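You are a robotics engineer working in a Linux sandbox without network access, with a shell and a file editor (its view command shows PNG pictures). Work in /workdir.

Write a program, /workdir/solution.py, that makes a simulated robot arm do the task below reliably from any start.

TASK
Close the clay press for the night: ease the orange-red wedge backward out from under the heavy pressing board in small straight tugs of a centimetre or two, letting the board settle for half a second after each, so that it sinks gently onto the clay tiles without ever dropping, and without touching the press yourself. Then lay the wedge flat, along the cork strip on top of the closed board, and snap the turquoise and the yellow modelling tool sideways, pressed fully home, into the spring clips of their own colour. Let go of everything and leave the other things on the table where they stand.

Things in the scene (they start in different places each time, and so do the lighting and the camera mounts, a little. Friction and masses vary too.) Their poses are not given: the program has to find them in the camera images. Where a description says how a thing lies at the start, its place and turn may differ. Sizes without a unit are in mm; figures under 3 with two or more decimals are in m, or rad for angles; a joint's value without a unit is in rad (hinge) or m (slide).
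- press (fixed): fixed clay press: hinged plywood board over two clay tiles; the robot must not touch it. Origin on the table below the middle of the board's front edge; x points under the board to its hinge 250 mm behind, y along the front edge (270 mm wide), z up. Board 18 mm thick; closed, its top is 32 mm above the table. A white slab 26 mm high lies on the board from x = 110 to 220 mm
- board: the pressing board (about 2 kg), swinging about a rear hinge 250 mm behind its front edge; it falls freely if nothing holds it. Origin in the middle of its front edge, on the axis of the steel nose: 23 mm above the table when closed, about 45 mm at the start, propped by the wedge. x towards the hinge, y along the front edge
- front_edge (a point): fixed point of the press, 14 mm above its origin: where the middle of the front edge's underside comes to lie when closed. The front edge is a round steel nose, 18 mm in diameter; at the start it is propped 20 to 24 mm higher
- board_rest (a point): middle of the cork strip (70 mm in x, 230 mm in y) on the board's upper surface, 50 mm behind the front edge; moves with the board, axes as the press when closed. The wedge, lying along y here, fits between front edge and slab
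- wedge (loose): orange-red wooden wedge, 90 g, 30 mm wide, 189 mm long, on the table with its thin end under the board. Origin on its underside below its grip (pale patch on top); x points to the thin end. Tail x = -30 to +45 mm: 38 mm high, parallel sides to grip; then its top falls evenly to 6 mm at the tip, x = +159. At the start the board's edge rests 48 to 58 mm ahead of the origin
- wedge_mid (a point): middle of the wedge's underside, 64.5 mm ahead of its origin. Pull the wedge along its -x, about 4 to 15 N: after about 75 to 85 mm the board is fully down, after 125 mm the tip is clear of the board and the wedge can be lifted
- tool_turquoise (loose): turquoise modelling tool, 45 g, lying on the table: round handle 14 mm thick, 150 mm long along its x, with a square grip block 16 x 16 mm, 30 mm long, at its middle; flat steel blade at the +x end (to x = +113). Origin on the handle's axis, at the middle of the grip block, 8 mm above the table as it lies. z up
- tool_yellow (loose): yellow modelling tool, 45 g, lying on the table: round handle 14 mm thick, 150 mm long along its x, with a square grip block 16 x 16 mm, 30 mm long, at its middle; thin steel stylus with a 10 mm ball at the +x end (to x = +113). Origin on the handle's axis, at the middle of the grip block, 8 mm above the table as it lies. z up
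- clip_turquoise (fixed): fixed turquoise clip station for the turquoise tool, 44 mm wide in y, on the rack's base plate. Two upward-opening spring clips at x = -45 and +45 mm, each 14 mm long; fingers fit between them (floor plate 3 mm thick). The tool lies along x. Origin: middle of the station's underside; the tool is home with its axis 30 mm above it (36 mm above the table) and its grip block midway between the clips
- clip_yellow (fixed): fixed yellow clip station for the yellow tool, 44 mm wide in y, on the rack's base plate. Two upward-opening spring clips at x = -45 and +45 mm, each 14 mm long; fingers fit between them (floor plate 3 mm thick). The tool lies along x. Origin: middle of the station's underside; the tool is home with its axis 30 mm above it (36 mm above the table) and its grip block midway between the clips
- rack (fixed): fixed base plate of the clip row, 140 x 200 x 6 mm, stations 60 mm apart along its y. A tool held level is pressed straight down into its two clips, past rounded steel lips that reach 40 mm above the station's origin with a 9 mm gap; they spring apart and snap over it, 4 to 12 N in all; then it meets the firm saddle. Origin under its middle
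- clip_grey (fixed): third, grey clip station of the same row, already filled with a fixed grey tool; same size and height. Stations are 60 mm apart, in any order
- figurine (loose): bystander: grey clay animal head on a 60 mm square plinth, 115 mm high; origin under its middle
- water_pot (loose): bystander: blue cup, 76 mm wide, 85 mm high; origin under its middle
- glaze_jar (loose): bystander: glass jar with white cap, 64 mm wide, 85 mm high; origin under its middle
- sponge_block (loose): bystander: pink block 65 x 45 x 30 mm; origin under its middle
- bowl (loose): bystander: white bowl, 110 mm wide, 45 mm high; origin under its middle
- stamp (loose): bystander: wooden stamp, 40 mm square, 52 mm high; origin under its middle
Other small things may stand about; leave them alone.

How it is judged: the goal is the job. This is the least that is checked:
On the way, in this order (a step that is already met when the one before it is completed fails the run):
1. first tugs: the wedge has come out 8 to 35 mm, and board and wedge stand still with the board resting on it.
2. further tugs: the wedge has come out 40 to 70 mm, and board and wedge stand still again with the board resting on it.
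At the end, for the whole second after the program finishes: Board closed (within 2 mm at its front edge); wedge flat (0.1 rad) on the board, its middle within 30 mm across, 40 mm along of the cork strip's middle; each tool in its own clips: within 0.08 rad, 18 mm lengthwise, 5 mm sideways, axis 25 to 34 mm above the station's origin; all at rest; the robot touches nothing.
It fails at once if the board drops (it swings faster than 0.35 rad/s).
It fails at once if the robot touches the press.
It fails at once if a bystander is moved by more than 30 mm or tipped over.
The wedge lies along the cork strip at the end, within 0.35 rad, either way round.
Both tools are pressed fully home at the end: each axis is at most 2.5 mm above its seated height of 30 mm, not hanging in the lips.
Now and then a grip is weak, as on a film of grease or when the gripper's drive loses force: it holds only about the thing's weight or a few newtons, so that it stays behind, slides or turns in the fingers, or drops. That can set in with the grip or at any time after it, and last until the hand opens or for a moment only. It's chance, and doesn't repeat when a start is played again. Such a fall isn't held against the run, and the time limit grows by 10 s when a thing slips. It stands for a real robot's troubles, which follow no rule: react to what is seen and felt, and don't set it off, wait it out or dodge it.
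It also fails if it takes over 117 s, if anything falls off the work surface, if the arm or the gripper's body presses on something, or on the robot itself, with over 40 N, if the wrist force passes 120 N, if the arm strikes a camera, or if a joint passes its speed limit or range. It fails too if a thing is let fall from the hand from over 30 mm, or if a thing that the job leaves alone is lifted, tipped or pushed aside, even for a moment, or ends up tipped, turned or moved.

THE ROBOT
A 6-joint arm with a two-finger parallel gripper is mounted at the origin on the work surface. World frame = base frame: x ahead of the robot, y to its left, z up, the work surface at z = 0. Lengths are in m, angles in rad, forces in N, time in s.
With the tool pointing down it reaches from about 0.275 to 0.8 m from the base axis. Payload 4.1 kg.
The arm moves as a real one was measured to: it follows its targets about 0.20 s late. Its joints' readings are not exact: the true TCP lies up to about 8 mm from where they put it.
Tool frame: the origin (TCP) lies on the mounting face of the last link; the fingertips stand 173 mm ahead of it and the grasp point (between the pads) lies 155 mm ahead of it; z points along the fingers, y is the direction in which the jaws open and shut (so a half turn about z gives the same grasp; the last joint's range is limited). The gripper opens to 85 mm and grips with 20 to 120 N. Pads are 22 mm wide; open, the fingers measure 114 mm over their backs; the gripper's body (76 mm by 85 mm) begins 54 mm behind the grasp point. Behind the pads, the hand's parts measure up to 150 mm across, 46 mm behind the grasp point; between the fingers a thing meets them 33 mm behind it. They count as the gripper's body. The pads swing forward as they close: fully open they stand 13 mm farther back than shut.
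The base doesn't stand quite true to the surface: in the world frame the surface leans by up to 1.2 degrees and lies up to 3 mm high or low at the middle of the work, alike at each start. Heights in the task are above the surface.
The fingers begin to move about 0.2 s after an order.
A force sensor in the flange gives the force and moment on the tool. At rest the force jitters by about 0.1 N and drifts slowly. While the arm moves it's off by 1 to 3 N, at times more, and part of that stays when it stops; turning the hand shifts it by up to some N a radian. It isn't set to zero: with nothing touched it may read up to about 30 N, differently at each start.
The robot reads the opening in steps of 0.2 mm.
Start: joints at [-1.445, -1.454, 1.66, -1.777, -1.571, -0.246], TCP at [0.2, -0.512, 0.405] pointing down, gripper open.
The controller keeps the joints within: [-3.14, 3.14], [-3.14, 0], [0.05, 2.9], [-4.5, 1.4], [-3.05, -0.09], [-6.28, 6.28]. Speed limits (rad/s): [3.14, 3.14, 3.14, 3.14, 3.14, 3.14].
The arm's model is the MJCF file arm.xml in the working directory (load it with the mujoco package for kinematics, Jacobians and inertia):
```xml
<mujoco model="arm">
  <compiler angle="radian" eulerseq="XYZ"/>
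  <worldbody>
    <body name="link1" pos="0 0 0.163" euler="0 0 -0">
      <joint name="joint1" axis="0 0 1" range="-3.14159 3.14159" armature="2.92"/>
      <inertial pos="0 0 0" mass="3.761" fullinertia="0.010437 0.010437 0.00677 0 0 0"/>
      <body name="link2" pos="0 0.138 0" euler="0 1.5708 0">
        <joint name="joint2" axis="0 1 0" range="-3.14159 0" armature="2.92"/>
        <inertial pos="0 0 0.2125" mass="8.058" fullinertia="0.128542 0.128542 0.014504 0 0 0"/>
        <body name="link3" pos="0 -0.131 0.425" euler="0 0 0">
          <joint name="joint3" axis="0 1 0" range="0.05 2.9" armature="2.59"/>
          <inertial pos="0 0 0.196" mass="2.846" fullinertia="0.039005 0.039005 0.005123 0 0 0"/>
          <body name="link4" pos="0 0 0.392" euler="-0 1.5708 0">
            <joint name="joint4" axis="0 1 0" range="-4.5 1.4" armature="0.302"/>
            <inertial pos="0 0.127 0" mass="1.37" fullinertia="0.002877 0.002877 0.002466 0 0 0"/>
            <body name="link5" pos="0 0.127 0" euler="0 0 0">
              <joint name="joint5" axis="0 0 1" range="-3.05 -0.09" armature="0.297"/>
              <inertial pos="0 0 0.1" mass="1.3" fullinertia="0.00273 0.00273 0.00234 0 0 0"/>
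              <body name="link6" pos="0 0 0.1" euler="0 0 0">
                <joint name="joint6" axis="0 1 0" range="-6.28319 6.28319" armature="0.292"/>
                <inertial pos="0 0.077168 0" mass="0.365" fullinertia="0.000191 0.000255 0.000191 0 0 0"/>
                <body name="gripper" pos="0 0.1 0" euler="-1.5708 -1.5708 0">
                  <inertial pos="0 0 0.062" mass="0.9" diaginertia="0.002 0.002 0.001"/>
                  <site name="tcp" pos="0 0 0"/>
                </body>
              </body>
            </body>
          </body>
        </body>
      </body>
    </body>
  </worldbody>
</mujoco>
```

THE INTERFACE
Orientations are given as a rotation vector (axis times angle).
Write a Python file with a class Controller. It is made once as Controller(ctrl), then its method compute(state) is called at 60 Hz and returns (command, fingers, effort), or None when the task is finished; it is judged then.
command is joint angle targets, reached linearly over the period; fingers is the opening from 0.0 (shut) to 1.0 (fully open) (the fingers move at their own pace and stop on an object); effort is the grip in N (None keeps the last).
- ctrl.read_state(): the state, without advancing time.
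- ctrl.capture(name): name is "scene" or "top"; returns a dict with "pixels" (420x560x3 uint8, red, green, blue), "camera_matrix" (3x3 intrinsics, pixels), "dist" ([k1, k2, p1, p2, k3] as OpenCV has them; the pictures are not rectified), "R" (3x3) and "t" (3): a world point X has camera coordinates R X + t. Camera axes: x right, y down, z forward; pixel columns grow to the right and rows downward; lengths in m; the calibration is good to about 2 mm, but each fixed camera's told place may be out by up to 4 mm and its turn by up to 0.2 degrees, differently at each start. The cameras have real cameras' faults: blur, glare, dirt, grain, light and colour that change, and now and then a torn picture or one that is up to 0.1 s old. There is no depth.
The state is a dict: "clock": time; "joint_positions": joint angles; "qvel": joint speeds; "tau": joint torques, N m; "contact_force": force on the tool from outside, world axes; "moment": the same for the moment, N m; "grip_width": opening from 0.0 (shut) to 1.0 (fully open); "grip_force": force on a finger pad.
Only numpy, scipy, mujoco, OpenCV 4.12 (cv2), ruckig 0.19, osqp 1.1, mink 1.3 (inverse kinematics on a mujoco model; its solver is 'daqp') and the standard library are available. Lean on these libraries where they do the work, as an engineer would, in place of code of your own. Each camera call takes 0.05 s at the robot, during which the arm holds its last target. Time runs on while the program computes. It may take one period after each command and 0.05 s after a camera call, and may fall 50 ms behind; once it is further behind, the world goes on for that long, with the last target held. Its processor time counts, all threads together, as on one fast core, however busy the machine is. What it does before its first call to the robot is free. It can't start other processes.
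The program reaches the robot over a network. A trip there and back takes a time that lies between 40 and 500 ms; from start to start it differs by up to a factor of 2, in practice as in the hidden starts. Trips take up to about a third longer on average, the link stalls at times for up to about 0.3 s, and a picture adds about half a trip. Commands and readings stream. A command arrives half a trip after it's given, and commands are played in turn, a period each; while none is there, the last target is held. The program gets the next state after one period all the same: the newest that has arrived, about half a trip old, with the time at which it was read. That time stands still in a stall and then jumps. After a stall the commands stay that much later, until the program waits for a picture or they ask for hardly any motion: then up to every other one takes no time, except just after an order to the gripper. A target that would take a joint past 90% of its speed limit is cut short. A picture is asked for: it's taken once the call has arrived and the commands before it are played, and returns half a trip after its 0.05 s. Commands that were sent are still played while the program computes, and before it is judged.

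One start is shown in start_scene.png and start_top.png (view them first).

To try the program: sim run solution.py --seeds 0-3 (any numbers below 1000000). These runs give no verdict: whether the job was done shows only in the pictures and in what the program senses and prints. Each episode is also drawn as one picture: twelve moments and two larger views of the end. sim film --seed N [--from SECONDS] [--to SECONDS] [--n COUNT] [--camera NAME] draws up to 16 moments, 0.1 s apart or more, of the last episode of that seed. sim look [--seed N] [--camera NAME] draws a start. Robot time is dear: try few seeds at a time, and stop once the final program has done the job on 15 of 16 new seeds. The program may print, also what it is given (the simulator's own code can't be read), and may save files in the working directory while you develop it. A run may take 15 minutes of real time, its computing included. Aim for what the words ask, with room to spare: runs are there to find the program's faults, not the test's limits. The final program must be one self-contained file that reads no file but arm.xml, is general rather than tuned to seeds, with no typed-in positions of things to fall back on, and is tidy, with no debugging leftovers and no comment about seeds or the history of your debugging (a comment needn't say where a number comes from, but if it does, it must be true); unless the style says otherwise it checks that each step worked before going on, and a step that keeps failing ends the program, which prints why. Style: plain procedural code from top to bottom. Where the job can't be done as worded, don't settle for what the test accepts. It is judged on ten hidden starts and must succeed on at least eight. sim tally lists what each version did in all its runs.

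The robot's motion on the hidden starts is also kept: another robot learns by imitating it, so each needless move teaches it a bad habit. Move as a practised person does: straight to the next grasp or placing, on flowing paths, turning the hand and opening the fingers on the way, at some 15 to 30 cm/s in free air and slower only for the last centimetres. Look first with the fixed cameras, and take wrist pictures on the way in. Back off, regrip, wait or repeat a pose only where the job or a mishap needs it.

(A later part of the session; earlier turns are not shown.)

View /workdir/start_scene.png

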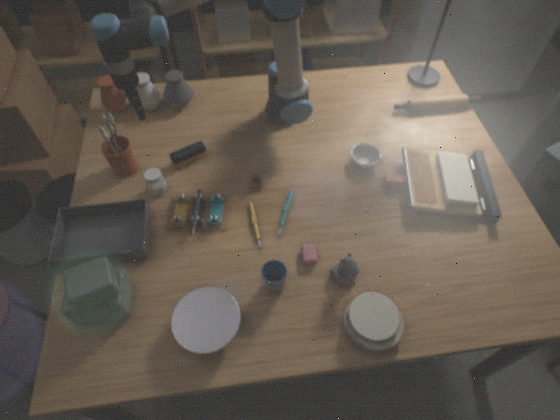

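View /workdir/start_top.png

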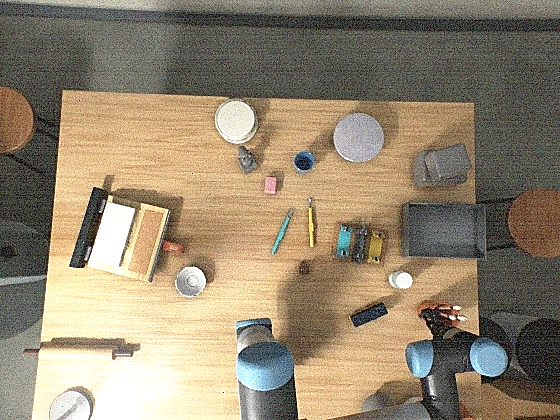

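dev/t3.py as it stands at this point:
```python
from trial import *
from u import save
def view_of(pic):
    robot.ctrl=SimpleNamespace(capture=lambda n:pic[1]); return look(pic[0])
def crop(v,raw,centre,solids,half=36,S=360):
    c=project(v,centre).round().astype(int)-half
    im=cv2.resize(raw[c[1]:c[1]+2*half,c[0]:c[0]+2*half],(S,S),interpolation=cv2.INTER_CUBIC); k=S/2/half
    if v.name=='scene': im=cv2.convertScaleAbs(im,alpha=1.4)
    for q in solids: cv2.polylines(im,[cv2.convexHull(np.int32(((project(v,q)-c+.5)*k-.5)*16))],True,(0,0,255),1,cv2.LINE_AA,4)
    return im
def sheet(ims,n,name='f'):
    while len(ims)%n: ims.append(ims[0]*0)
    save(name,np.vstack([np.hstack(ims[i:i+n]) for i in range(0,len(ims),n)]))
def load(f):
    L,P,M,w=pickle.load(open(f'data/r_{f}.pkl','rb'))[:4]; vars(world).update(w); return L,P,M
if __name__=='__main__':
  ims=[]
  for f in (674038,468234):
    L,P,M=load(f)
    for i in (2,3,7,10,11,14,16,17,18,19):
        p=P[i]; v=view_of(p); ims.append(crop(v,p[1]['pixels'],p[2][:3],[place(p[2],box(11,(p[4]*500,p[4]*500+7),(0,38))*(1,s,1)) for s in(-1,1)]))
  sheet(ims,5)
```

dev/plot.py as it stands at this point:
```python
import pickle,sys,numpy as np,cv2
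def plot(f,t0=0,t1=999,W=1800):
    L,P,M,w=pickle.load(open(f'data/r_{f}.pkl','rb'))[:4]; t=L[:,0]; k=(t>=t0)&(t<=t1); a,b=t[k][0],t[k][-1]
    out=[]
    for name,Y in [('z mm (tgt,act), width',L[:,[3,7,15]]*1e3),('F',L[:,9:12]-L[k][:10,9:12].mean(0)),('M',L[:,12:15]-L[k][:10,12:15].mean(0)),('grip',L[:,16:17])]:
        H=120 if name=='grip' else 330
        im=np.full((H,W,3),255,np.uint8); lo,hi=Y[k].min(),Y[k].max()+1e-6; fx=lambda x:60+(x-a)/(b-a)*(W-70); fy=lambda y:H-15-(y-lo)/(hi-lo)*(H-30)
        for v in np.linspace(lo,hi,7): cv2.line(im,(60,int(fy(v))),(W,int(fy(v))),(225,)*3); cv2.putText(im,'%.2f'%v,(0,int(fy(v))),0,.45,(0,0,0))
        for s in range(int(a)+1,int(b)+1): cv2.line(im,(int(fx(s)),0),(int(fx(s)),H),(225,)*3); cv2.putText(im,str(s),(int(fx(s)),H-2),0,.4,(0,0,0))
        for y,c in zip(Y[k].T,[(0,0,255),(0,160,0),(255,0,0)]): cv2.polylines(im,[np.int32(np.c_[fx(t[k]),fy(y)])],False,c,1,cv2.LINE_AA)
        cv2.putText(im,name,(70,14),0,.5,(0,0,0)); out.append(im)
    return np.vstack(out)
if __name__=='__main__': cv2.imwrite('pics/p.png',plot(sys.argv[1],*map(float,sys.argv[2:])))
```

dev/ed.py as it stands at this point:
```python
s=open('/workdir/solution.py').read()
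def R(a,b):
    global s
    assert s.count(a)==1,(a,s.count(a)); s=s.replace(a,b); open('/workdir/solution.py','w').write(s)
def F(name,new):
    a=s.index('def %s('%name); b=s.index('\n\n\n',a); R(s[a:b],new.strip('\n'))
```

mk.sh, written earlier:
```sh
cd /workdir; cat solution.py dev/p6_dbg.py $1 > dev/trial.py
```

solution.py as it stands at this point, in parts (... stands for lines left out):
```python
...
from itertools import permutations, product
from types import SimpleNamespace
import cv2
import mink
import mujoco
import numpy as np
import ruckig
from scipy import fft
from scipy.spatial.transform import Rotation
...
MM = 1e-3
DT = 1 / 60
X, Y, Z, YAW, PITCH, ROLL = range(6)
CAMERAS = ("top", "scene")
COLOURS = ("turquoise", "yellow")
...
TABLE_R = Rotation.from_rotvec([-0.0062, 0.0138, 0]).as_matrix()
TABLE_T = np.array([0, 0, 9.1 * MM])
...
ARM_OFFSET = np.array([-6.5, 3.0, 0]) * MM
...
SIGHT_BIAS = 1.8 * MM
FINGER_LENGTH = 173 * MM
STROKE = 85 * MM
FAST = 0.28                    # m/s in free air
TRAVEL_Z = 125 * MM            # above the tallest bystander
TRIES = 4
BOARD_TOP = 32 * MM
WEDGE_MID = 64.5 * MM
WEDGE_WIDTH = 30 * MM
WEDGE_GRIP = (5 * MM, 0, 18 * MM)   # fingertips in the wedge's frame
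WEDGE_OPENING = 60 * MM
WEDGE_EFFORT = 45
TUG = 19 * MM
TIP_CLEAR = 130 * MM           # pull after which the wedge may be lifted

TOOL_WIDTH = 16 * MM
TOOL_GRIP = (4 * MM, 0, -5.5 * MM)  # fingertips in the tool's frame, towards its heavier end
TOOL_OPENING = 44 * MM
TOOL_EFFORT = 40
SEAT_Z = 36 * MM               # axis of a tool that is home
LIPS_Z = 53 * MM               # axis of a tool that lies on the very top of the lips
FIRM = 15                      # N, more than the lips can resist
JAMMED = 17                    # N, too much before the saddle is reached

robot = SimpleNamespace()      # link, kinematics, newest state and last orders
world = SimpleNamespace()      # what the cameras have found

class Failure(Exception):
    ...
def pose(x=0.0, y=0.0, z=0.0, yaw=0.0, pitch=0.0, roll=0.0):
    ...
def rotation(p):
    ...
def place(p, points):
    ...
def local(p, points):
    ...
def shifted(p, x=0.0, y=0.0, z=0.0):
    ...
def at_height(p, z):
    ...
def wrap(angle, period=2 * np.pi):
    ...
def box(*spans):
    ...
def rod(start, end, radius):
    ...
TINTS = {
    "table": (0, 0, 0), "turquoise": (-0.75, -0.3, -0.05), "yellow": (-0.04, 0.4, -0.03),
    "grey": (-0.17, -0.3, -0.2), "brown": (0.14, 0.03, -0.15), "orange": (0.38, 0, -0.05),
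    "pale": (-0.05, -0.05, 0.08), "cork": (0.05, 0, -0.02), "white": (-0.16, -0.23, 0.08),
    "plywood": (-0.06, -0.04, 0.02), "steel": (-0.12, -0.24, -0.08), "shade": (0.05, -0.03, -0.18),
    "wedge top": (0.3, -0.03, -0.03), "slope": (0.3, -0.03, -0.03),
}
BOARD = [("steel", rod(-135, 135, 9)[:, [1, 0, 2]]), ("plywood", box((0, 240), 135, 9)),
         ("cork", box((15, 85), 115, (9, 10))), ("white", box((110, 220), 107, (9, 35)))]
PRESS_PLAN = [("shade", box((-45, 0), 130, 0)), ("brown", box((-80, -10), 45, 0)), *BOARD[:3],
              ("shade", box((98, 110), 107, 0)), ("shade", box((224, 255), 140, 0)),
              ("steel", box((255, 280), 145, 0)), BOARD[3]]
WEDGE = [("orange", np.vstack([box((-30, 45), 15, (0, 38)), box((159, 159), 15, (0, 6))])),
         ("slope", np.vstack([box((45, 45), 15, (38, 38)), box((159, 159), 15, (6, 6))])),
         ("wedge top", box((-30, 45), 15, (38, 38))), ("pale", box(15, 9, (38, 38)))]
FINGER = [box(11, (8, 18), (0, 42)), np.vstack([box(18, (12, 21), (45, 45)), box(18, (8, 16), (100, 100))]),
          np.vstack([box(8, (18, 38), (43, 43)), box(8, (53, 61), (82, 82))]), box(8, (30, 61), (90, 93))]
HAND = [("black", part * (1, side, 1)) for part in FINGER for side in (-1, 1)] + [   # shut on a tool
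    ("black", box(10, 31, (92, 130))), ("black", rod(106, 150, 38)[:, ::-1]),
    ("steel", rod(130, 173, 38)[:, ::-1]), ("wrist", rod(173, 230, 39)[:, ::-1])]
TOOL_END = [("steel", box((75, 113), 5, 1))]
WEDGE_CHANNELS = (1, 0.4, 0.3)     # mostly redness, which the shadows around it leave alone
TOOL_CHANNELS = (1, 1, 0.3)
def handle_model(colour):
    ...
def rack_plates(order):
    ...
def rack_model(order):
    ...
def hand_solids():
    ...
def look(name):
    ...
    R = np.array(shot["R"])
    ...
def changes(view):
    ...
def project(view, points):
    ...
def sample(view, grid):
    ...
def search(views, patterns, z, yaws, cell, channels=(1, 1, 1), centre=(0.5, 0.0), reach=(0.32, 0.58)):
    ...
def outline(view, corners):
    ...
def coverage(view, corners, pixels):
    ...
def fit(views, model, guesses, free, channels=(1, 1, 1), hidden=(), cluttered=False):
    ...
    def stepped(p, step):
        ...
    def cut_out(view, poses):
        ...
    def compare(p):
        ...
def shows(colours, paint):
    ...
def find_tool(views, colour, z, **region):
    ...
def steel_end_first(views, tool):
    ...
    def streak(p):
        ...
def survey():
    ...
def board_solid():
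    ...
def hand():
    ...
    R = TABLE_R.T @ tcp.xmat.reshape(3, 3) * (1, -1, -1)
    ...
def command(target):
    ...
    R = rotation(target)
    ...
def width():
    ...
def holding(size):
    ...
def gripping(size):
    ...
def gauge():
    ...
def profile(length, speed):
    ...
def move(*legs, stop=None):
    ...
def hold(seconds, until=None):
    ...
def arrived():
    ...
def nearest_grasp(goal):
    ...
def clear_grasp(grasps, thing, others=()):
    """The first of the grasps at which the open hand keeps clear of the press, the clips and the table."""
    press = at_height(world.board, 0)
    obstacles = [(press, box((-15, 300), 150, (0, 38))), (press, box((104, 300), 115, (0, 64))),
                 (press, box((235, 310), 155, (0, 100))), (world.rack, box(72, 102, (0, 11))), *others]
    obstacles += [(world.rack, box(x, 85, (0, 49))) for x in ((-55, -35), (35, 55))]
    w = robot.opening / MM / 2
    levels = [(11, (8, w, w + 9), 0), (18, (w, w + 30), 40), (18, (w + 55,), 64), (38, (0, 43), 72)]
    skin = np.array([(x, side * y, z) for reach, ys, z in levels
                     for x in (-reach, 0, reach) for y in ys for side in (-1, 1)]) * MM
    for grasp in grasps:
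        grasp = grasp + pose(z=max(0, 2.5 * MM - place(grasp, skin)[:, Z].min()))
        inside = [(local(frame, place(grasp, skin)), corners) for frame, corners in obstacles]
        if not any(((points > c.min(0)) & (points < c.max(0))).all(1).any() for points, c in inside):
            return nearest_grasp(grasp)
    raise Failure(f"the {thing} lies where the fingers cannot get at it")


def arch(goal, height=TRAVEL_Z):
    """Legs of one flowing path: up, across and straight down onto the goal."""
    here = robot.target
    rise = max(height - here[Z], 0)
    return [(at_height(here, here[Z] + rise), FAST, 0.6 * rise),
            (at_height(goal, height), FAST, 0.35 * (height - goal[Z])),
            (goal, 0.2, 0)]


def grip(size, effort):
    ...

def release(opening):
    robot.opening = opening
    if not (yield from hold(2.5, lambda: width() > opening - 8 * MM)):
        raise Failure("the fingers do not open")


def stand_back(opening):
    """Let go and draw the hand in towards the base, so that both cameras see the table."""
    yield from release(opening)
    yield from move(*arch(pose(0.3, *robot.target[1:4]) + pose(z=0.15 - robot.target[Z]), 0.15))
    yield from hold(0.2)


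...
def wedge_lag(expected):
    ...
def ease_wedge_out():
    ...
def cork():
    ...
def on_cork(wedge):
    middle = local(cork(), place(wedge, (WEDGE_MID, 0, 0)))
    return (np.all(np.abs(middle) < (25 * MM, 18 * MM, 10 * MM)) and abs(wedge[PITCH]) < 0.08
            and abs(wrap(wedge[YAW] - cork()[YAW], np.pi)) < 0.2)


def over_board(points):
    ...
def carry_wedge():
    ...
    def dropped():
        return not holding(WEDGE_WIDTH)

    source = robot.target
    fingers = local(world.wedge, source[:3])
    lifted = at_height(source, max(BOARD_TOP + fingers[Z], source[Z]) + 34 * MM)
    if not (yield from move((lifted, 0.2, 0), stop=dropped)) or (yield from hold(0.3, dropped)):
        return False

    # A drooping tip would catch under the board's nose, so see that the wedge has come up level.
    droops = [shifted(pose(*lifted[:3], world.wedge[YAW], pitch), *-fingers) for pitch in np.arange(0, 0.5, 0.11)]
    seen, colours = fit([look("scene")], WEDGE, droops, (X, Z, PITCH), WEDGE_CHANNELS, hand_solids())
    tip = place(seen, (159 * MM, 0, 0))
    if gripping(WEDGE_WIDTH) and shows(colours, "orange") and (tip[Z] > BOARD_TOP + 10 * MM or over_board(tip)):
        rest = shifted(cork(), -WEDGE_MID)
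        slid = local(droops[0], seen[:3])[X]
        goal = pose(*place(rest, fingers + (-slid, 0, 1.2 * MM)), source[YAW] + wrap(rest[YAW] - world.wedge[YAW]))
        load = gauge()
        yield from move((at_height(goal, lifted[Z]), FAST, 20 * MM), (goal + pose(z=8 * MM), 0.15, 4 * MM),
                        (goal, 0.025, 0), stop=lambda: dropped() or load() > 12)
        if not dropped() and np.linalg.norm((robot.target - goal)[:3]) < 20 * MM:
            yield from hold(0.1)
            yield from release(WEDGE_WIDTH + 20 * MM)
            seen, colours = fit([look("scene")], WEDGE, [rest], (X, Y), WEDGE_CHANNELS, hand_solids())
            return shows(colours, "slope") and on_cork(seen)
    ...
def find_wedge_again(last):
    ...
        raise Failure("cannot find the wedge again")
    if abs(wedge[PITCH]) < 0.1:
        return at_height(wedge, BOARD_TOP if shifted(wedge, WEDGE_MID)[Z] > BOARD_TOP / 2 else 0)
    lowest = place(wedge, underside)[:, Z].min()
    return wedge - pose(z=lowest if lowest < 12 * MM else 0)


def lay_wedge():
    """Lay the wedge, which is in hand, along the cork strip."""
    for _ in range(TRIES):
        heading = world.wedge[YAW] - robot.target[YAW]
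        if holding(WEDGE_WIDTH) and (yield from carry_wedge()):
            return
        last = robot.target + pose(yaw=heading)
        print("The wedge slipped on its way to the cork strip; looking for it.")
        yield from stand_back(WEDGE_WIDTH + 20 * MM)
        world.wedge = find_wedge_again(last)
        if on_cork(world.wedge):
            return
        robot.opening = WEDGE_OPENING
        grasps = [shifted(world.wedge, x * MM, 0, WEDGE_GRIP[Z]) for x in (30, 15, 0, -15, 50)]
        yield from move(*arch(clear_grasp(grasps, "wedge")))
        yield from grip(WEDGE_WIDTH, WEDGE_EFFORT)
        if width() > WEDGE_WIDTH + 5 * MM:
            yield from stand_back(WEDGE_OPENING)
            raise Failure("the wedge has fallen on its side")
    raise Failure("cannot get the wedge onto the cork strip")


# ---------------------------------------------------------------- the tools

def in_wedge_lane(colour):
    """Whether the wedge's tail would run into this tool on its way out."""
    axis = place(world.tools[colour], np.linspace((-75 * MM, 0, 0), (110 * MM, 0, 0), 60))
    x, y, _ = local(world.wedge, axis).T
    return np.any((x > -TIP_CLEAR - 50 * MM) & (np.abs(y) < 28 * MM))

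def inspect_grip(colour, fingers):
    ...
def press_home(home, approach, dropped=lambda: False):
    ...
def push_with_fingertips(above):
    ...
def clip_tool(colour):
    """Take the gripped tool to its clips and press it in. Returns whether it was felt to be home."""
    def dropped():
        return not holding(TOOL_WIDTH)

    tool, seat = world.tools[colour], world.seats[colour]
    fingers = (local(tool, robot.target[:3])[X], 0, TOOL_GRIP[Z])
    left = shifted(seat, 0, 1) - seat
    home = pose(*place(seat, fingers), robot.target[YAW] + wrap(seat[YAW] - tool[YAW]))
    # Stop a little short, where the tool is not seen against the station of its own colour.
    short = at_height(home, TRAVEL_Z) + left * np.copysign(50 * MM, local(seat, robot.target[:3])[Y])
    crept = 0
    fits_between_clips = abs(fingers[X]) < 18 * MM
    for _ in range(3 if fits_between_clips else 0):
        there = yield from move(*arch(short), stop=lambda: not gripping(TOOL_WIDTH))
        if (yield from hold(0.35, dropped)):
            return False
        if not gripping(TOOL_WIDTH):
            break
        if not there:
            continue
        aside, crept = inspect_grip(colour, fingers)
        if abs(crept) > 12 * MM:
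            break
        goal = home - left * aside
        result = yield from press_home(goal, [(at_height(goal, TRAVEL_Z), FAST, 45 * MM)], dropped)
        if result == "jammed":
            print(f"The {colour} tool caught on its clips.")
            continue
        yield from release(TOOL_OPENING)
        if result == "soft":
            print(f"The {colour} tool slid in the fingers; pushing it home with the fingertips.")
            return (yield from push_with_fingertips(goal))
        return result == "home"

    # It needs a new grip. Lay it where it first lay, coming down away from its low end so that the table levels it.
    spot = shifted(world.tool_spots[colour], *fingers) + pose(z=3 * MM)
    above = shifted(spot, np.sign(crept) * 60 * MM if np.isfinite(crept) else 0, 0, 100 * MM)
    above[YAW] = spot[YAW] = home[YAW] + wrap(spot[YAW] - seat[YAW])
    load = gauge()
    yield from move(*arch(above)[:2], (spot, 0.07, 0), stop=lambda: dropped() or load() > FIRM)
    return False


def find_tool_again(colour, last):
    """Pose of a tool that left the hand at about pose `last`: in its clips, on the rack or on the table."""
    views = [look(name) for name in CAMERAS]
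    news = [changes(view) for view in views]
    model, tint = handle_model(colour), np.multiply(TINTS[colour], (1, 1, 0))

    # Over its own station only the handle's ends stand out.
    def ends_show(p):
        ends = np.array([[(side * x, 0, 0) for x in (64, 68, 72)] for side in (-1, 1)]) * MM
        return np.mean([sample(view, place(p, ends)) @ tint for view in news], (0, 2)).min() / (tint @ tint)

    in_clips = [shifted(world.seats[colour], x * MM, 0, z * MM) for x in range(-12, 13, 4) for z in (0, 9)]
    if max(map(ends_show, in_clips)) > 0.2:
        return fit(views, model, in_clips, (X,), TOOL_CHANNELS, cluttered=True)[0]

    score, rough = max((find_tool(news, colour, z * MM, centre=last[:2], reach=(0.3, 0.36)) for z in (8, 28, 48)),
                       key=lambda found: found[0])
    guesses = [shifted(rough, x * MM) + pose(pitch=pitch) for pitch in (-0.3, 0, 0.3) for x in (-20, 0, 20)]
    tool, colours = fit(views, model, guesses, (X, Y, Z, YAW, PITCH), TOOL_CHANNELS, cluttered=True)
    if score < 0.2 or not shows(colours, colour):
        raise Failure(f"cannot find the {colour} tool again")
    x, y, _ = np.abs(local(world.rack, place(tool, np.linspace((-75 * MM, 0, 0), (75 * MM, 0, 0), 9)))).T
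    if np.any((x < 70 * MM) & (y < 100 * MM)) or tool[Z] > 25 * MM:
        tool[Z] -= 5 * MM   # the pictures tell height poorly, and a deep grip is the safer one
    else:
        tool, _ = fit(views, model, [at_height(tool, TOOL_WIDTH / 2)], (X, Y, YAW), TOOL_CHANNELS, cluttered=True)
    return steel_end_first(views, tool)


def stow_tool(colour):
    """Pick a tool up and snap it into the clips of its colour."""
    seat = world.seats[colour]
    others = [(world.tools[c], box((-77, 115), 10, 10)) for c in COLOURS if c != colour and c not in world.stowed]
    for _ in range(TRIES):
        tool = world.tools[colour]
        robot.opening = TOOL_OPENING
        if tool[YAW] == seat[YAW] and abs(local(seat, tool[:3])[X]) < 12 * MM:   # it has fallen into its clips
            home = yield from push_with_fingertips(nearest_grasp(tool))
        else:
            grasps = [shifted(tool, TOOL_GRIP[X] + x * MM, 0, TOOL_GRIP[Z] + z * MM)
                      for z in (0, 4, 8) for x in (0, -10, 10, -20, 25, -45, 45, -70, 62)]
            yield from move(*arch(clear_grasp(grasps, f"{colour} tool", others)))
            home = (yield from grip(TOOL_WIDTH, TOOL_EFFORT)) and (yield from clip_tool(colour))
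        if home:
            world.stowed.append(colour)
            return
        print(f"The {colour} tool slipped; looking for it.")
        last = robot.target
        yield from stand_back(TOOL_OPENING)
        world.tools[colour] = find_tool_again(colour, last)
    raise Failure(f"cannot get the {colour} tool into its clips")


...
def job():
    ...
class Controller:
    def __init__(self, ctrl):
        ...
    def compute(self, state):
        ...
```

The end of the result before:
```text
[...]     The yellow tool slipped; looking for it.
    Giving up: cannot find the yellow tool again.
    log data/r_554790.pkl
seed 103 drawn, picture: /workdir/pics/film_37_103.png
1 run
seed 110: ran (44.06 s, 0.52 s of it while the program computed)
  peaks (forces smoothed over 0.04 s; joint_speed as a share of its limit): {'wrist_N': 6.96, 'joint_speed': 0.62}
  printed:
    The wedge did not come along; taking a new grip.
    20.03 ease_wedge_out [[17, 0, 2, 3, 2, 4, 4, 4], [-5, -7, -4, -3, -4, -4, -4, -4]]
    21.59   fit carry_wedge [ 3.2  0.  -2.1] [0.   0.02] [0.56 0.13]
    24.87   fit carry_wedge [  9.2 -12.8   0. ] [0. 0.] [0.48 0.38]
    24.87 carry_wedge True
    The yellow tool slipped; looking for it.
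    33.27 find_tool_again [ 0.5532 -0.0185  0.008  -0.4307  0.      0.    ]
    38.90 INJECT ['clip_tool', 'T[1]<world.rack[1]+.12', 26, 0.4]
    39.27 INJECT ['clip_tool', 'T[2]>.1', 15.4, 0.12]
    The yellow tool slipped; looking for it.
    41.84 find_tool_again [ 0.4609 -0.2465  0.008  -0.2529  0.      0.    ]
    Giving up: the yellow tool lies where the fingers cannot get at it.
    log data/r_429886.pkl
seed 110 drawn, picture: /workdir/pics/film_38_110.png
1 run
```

```bash
cd /workdir; cp data/r_554790.pkl data/r_7.pkl; cp data/r_429886.pkl data/r_8.pkl; sh dev/mk.sh; cat > dev/t16.py <<'E'
from t3 import *
ims=[]
for f in(7,8):
    L,P,M=load(f); c='yellow'
    robot.ctrl=SimpleNamespace(capture=lambda n:P[-2+(n=='scene')][1]); V=[look(n) for n in CAMERAS]
    print([find_tool([changes(v) for v in V],c,z*MM,centre=world.rack[:2],reach=(.3,.36)) for z in(8,28,48)])
    for q in P[-2:]: ims.append(crop(view_of(q),q[1]['pixels'],world.seats[c][:3],[],42,450))
for f in (8,6,555189):
    L,P,M=load(f); p=[p for p in P if .045<p[2][2]<.06][0]; v=view_of(p); robot.target=p[2]; robot.state={'grip_width':p[4]/STROKE}
    w=fit([v],WEDGE,[shifted(cork(),-WEDGE_MID)],(X,Y),WEDGE_CHANNELS,hand_solids())[0]
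    ims+=[crop(v,p[1]['pixels'],cork()[:3],[place(w,q) for _,q in WEDGE],42,450)]
L,P,M=load(8); p=P[2]; ims+=[crop(view_of(p),p[1]['pixels'],p[2][:3],[],30,450)]
sheet(ims,4)
E
python dev/t16.py; python dev/plot.py 8 4 34
```

View /workdir/pics/f.png

View /workdir/pics/p.png

```text
[(0.261342316865921, array([ 0.1753,  0.031 ,  0.008 , -1.57  ,  0.    ,  0.    ])), (0.30132538080215454, array([ 0.1753,  0.021 ,  0.028 , -1.57  ,  0.    ,  0.    ])), (0.3108382821083069, array([ 0.1753,  0.021 ,  0.048 , -1.57  ,  0.    ,  0.    ]))]
[(0.5751317739486694, array([ 0.4634, -0.2509,  0.008 , -0.25  ,  0.    ,  0.    ])), (0.5702849626541138, array([ 0.4684, -0.2459,  0.028 , -0.25  ,  0.    ,  0.    ])), (0.5269260406494141, array([ 0.4834, -0.2459,  0.048 , -0.25  ,  0.    ,  0.    ]))]
```

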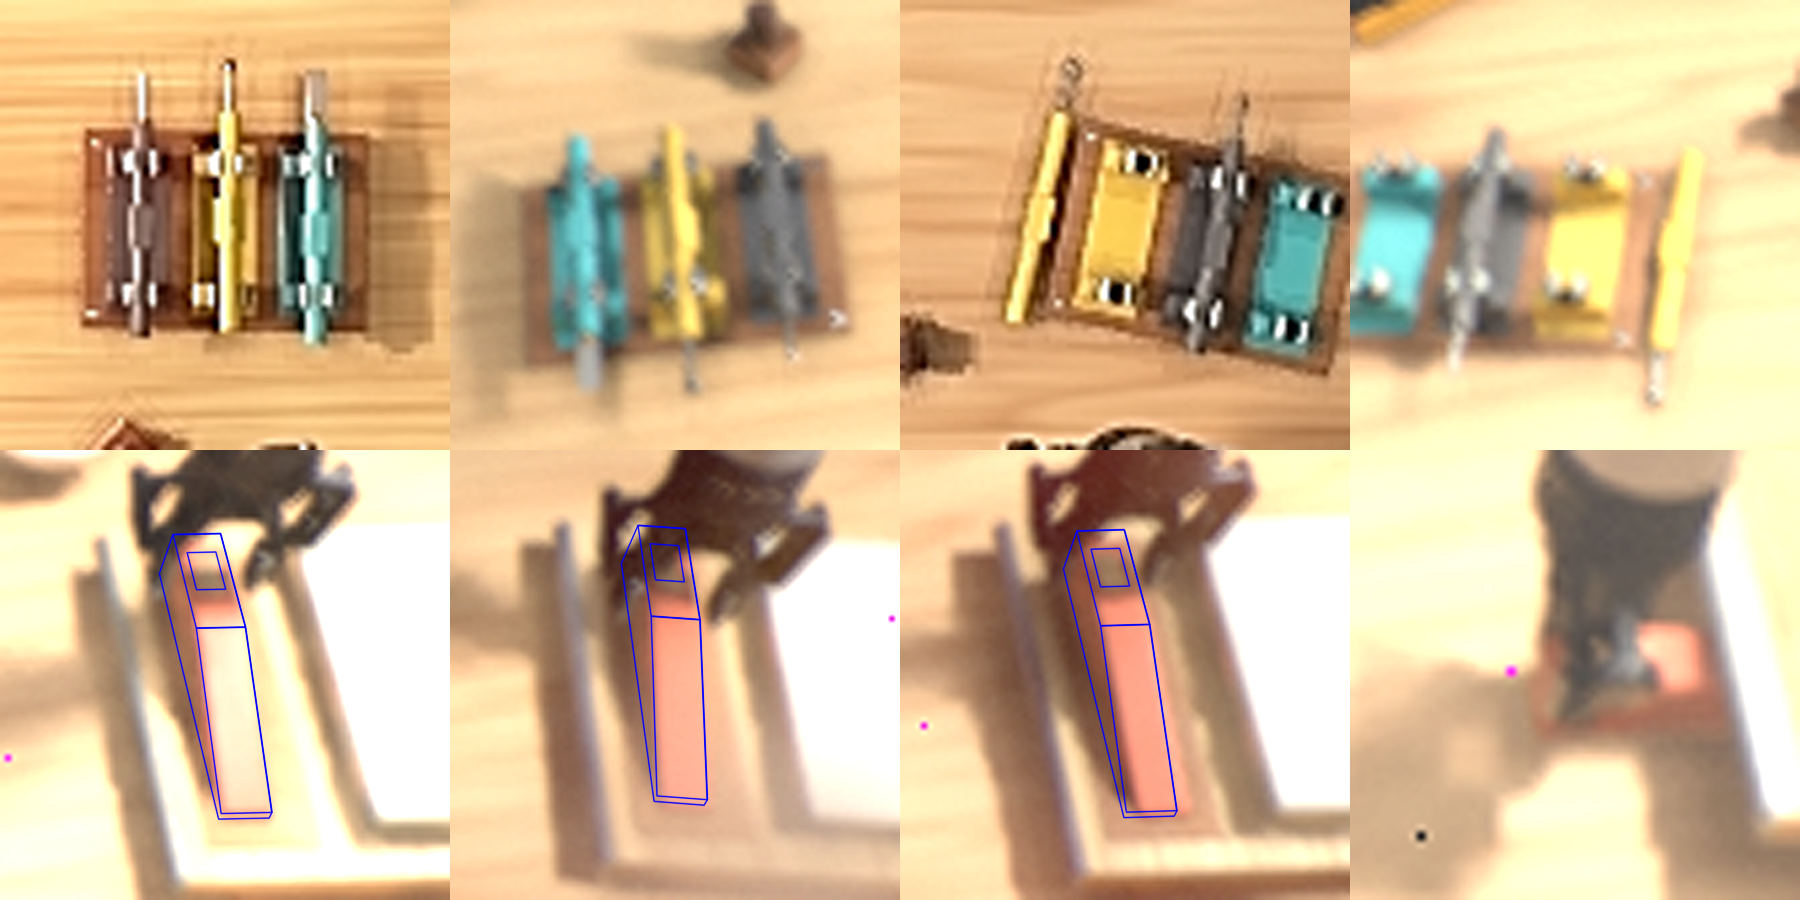

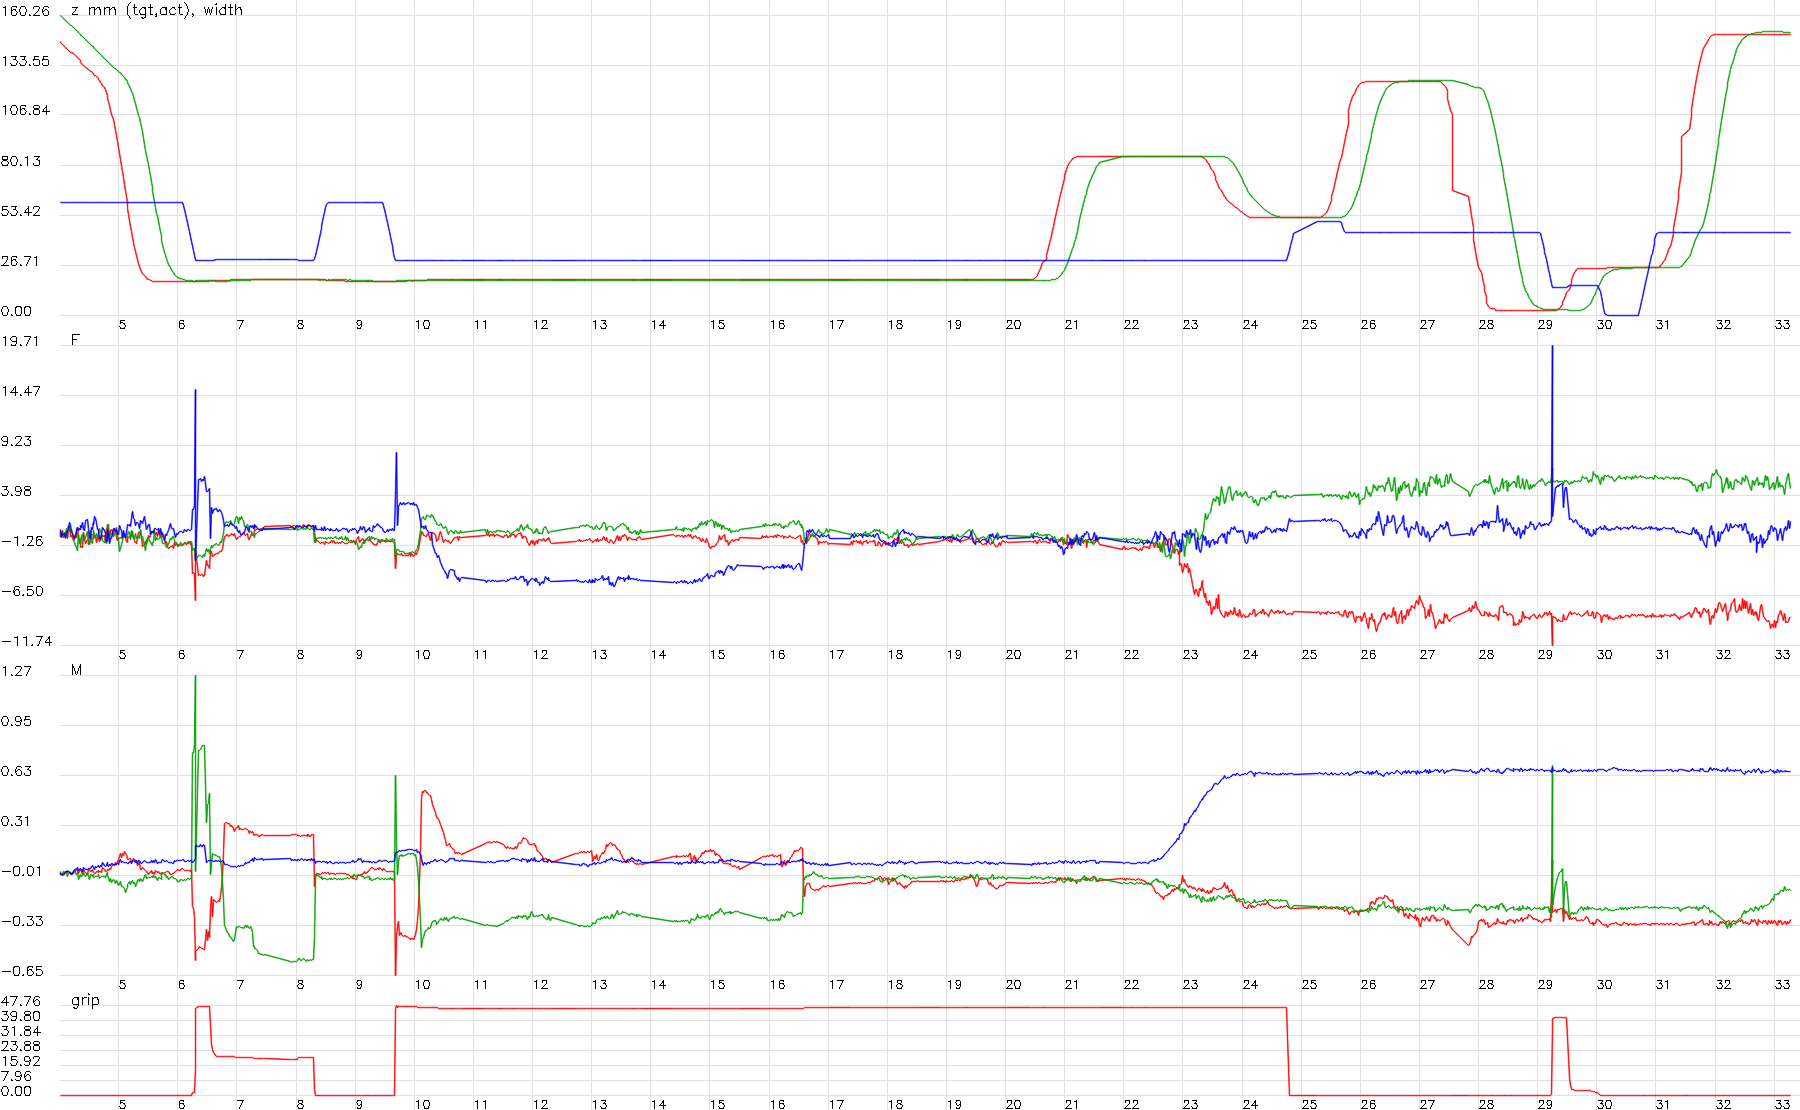

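```bash
cd /workdir/dev; python - <<'E'
from ed import R,F
R("model, tint = handle_model(colour), np.multiply(TINTS[colour], (1, 1, 0))","model, tint = handle_model(colour), np.subtract(TINTS[colour], TINTS[\"brown\"])")
R("for z in (0, 9)]","for z in (0, 16)]")
R("(0, 11))), *others","(0, 8))), *others")
R("for z in (0, 4, 8) for x","for z in (0, 6, 9) for x")
R("    fingers = (local(tool, robot.target[:3])[X], 0, TOOL_GRIP[Z])\n","    fingers = local(tool, robot.target[:3])\n")
R('return shows(colours, "slope") and on_cork(seen)','return (shows(colours, "slope") or shows(colours, "orange")) and on_cork(seen)')
R("(25 * MM, 18 * MM, 10 * MM)","(28 * MM, 21 * MM, 10 * MM)")
R("# axis of a tool that lies on the very top of the lips","# axis of a tool that lies on the lips")
F("stand_back",'''
def lies_below(model, paint, channels, before):
    """The pose of a thing that has just stayed behind under the open hand, or None."""
    if before[PITCH] or np.linalg.norm((robot.target - before)[:2]) > 45 * MM:
        return None
    guesses = [shifted(before, x * MM) for x in range(-24, 25, 8)]
    seen, colours = fit([look("scene")], model, guesses, (X, Y, YAW), channels, hand_solids())
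    x, y, _ = np.abs(local(before, seen[:3]))
    return seen if shows(colours, paint) and x < 25 * MM and y < 10 * MM and abs(seen - before)[YAW] < 0.12 else None


def stand_back():
    """Draw the hand up and in towards the base, so that both cameras see the table."""
    clear = at_height(robot.target, TRAVEL_Z + 25 * MM)
    clear[X] = INNER_REACH
    yield from move(*arch(clear, clear[Z]))
    yield from hold(0.2)
''')
R("TRIES = 4","INNER_REACH = 0.3              # about as near the base as the hand can point down\nTRIES = 4")
F("lay_wedge",'''
def lay_wedge():
    """Lay the wedge, which is in hand, along the cork strip."""
    for attempt in range(TRIES):
        heading = world.wedge[YAW] - robot.target[YAW]
        if holding(WEDGE_WIDTH) and (yield from carry_wedge()):
            return
        on_its_side = attempt > 0 and width() > WEDGE_WIDTH + 5 * MM
        yield from release(WEDGE_OPENING)
        if on_its_side or attempt == TRIES - 1:
            raise Failure("the wedge has fallen on its side" if on_its_side else "the wedge keeps slipping")

        print("The wedge slipped on its way to the cork strip; looking for it.")
        last = robot.target + pose(yaw=heading)
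        wedge, height = lies_below(WEDGE, "orange", WEDGE_CHANNELS, world.wedge), last[Z]
        if wedge is None:
            yield from stand_back()
            wedge, height = find_wedge_again(last), TRAVEL_Z
        world.wedge = wedge
        if on_cork(wedge):
            return
        grasps = [shifted(wedge, x * MM, 0, WEDGE_GRIP[Z]) for x in (20, 5, -15, 35, 50)]
        yield from move(*arch(clear_grasp(grasps, "wedge"), height))
        yield from grip(WEDGE_WIDTH, WEDGE_EFFORT)
''')
R("""    for _ in range(TRIES):
        tool = world""","""    height = TRAVEL_Z
    for _ in range(TRIES):
        tool = world""")
R("""tool", others)))""","""tool", others), height))""")
R("""        yield from stand_back(TOOL_OPENING)
        world.tools[colour] = find_tool_again(colour, last)
""","""        yield from release(TOOL_OPENING)
        tool, height = lies_below(TOOL_END + handle_model(colour), colour, TOOL_CHANNELS, world.tools[colour]), last[Z]
        if tool is None or tool[Z] > TOOL_WIDTH:
            yield from stand_back()
            tool, height = find_tool_again(colour, last), TRAVEL_Z
        world.tools[colour] = tool
""")
R("""    spot = shifted(world.tool_spots[colour], *fingers)""","""    world.tools[colour] = world.tool_spots[colour]
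    spot = shifted(world.tools[colour], *fingers)""")
R("0.35 * (height - goal[Z])","0.35 * max(height - goal[Z], 0)")
E
cd ..; sh dev/mk.sh; python - <<'E'
import sys; sys.path.insert(0,'dev')
from t3 import *
for f,c in((7,'yellow'),(7,'turquoise'),(6,'turquoise'),(6,'yellow'),(8,'yellow'),(8,'turquoise'),(3,'yellow'),(4,'yellow')):
    L,P,M=load(f); robot.ctrl=SimpleNamespace(capture=lambda n:P[-2+(n=='scene')][1]); news=[changes(look(n)) for n in CAMERAS]; tint=np.subtract(TINTS[c],TINTS['brown'])
    ends = np.array([[(side * x, 0, 0) for x in (64, 68, 72)] for side in (-1, 1)]) * MM
    print(f,c,max(np.mean([sample(v, place(shifted(world.seats[c],x*MM,0,z*MM), ends)) @ tint for v in news], (0, 2)).min() / (tint @ tint) for x in range(-12,13,4) for z in(0,16)))
E
sed -n '/^def clip_tool/,/^def find_tool_again/p' solution.py
```

```text
7 yellow 0.20269767369928307
7 turquoise 0.2931170706407866
6 turquoise 0.3008650988817455
6 yellow -0.02053055009493549
8 yellow 0.005618207123873454
8 turquoise 0.0017103143060219358
3 yellow 0.08362345512387888
4 yellow -0.006601249407405667
def clip_tool(colour):
    """Take the gripped tool to its clips and press it in. Returns whether it was felt to be home."""
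    def dropped():
        return not holding(TOOL_WIDTH)

    tool, seat = world.tools[colour], world.seats[colour]
    fingers = local(tool, robot.target[:3])
    left = shifted(seat, 0, 1) - seat
    home = pose(*place(seat, fingers), robot.target[YAW] + wrap(seat[YAW] - tool[YAW]))
    # Stop a little short, where the tool is not seen against the station of its own colour.
    short = at_height(home, TRAVEL_Z) + left * np.copysign(50 * MM, local(seat, robot.target[:3])[Y])
    crept = 0
    fits_between_clips = abs(fingers[X]) < 18 * MM
    for _ in range(3 if fits_between_clips else 0):
        there = yield from move(*arch(short), stop=lambda: not gripping(TOOL_WIDTH))
        if (yield from hold(0.35, dropped)):
            return False
        if not gripping(TOOL_WIDTH):
            break
        if not there:
            continue
        aside, crept = inspect_grip(colour, fingers)
        if abs(crept) > 12 * MM:
            break
        goal = home - left * aside
        result = yield from press_home(goal, [(at_height(goal, TRAVEL_Z), FAST, 45 * MM)], dropped)
        if result == "jammed":
            print(f"The {colour} tool caught on its clips.")
            continue
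        yield from release(TOOL_OPENING)
        if result == "soft":
            print(f"The {colour} tool slid in the fingers; pushing it home with the fingertips.")
            return (yield from push_with_fingertips(goal))
        return result == "home"

    # It needs a new grip. Lay it where it first lay, coming down away from its low end so that the table levels it.
    world.tools[colour] = world.tool_spots[colour]
    spot = shifted(world.tools[colour], *fingers) + pose(z=3 * MM)
    above = shifted(spot, np.sign(crept) * 60 * MM if np.isfinite(crept) else 0, 0, 100 * MM)
    above[YAW] = spot[YAW] = home[YAW] + wrap(spot[YAW] - seat[YAW])
    load = gauge()
    yield from move(*arch(above)[:2], (spot, 0.07, 0), stop=lambda: dropped() or load() > FIRM)
    return False


def find_tool_again(colour, last):
```

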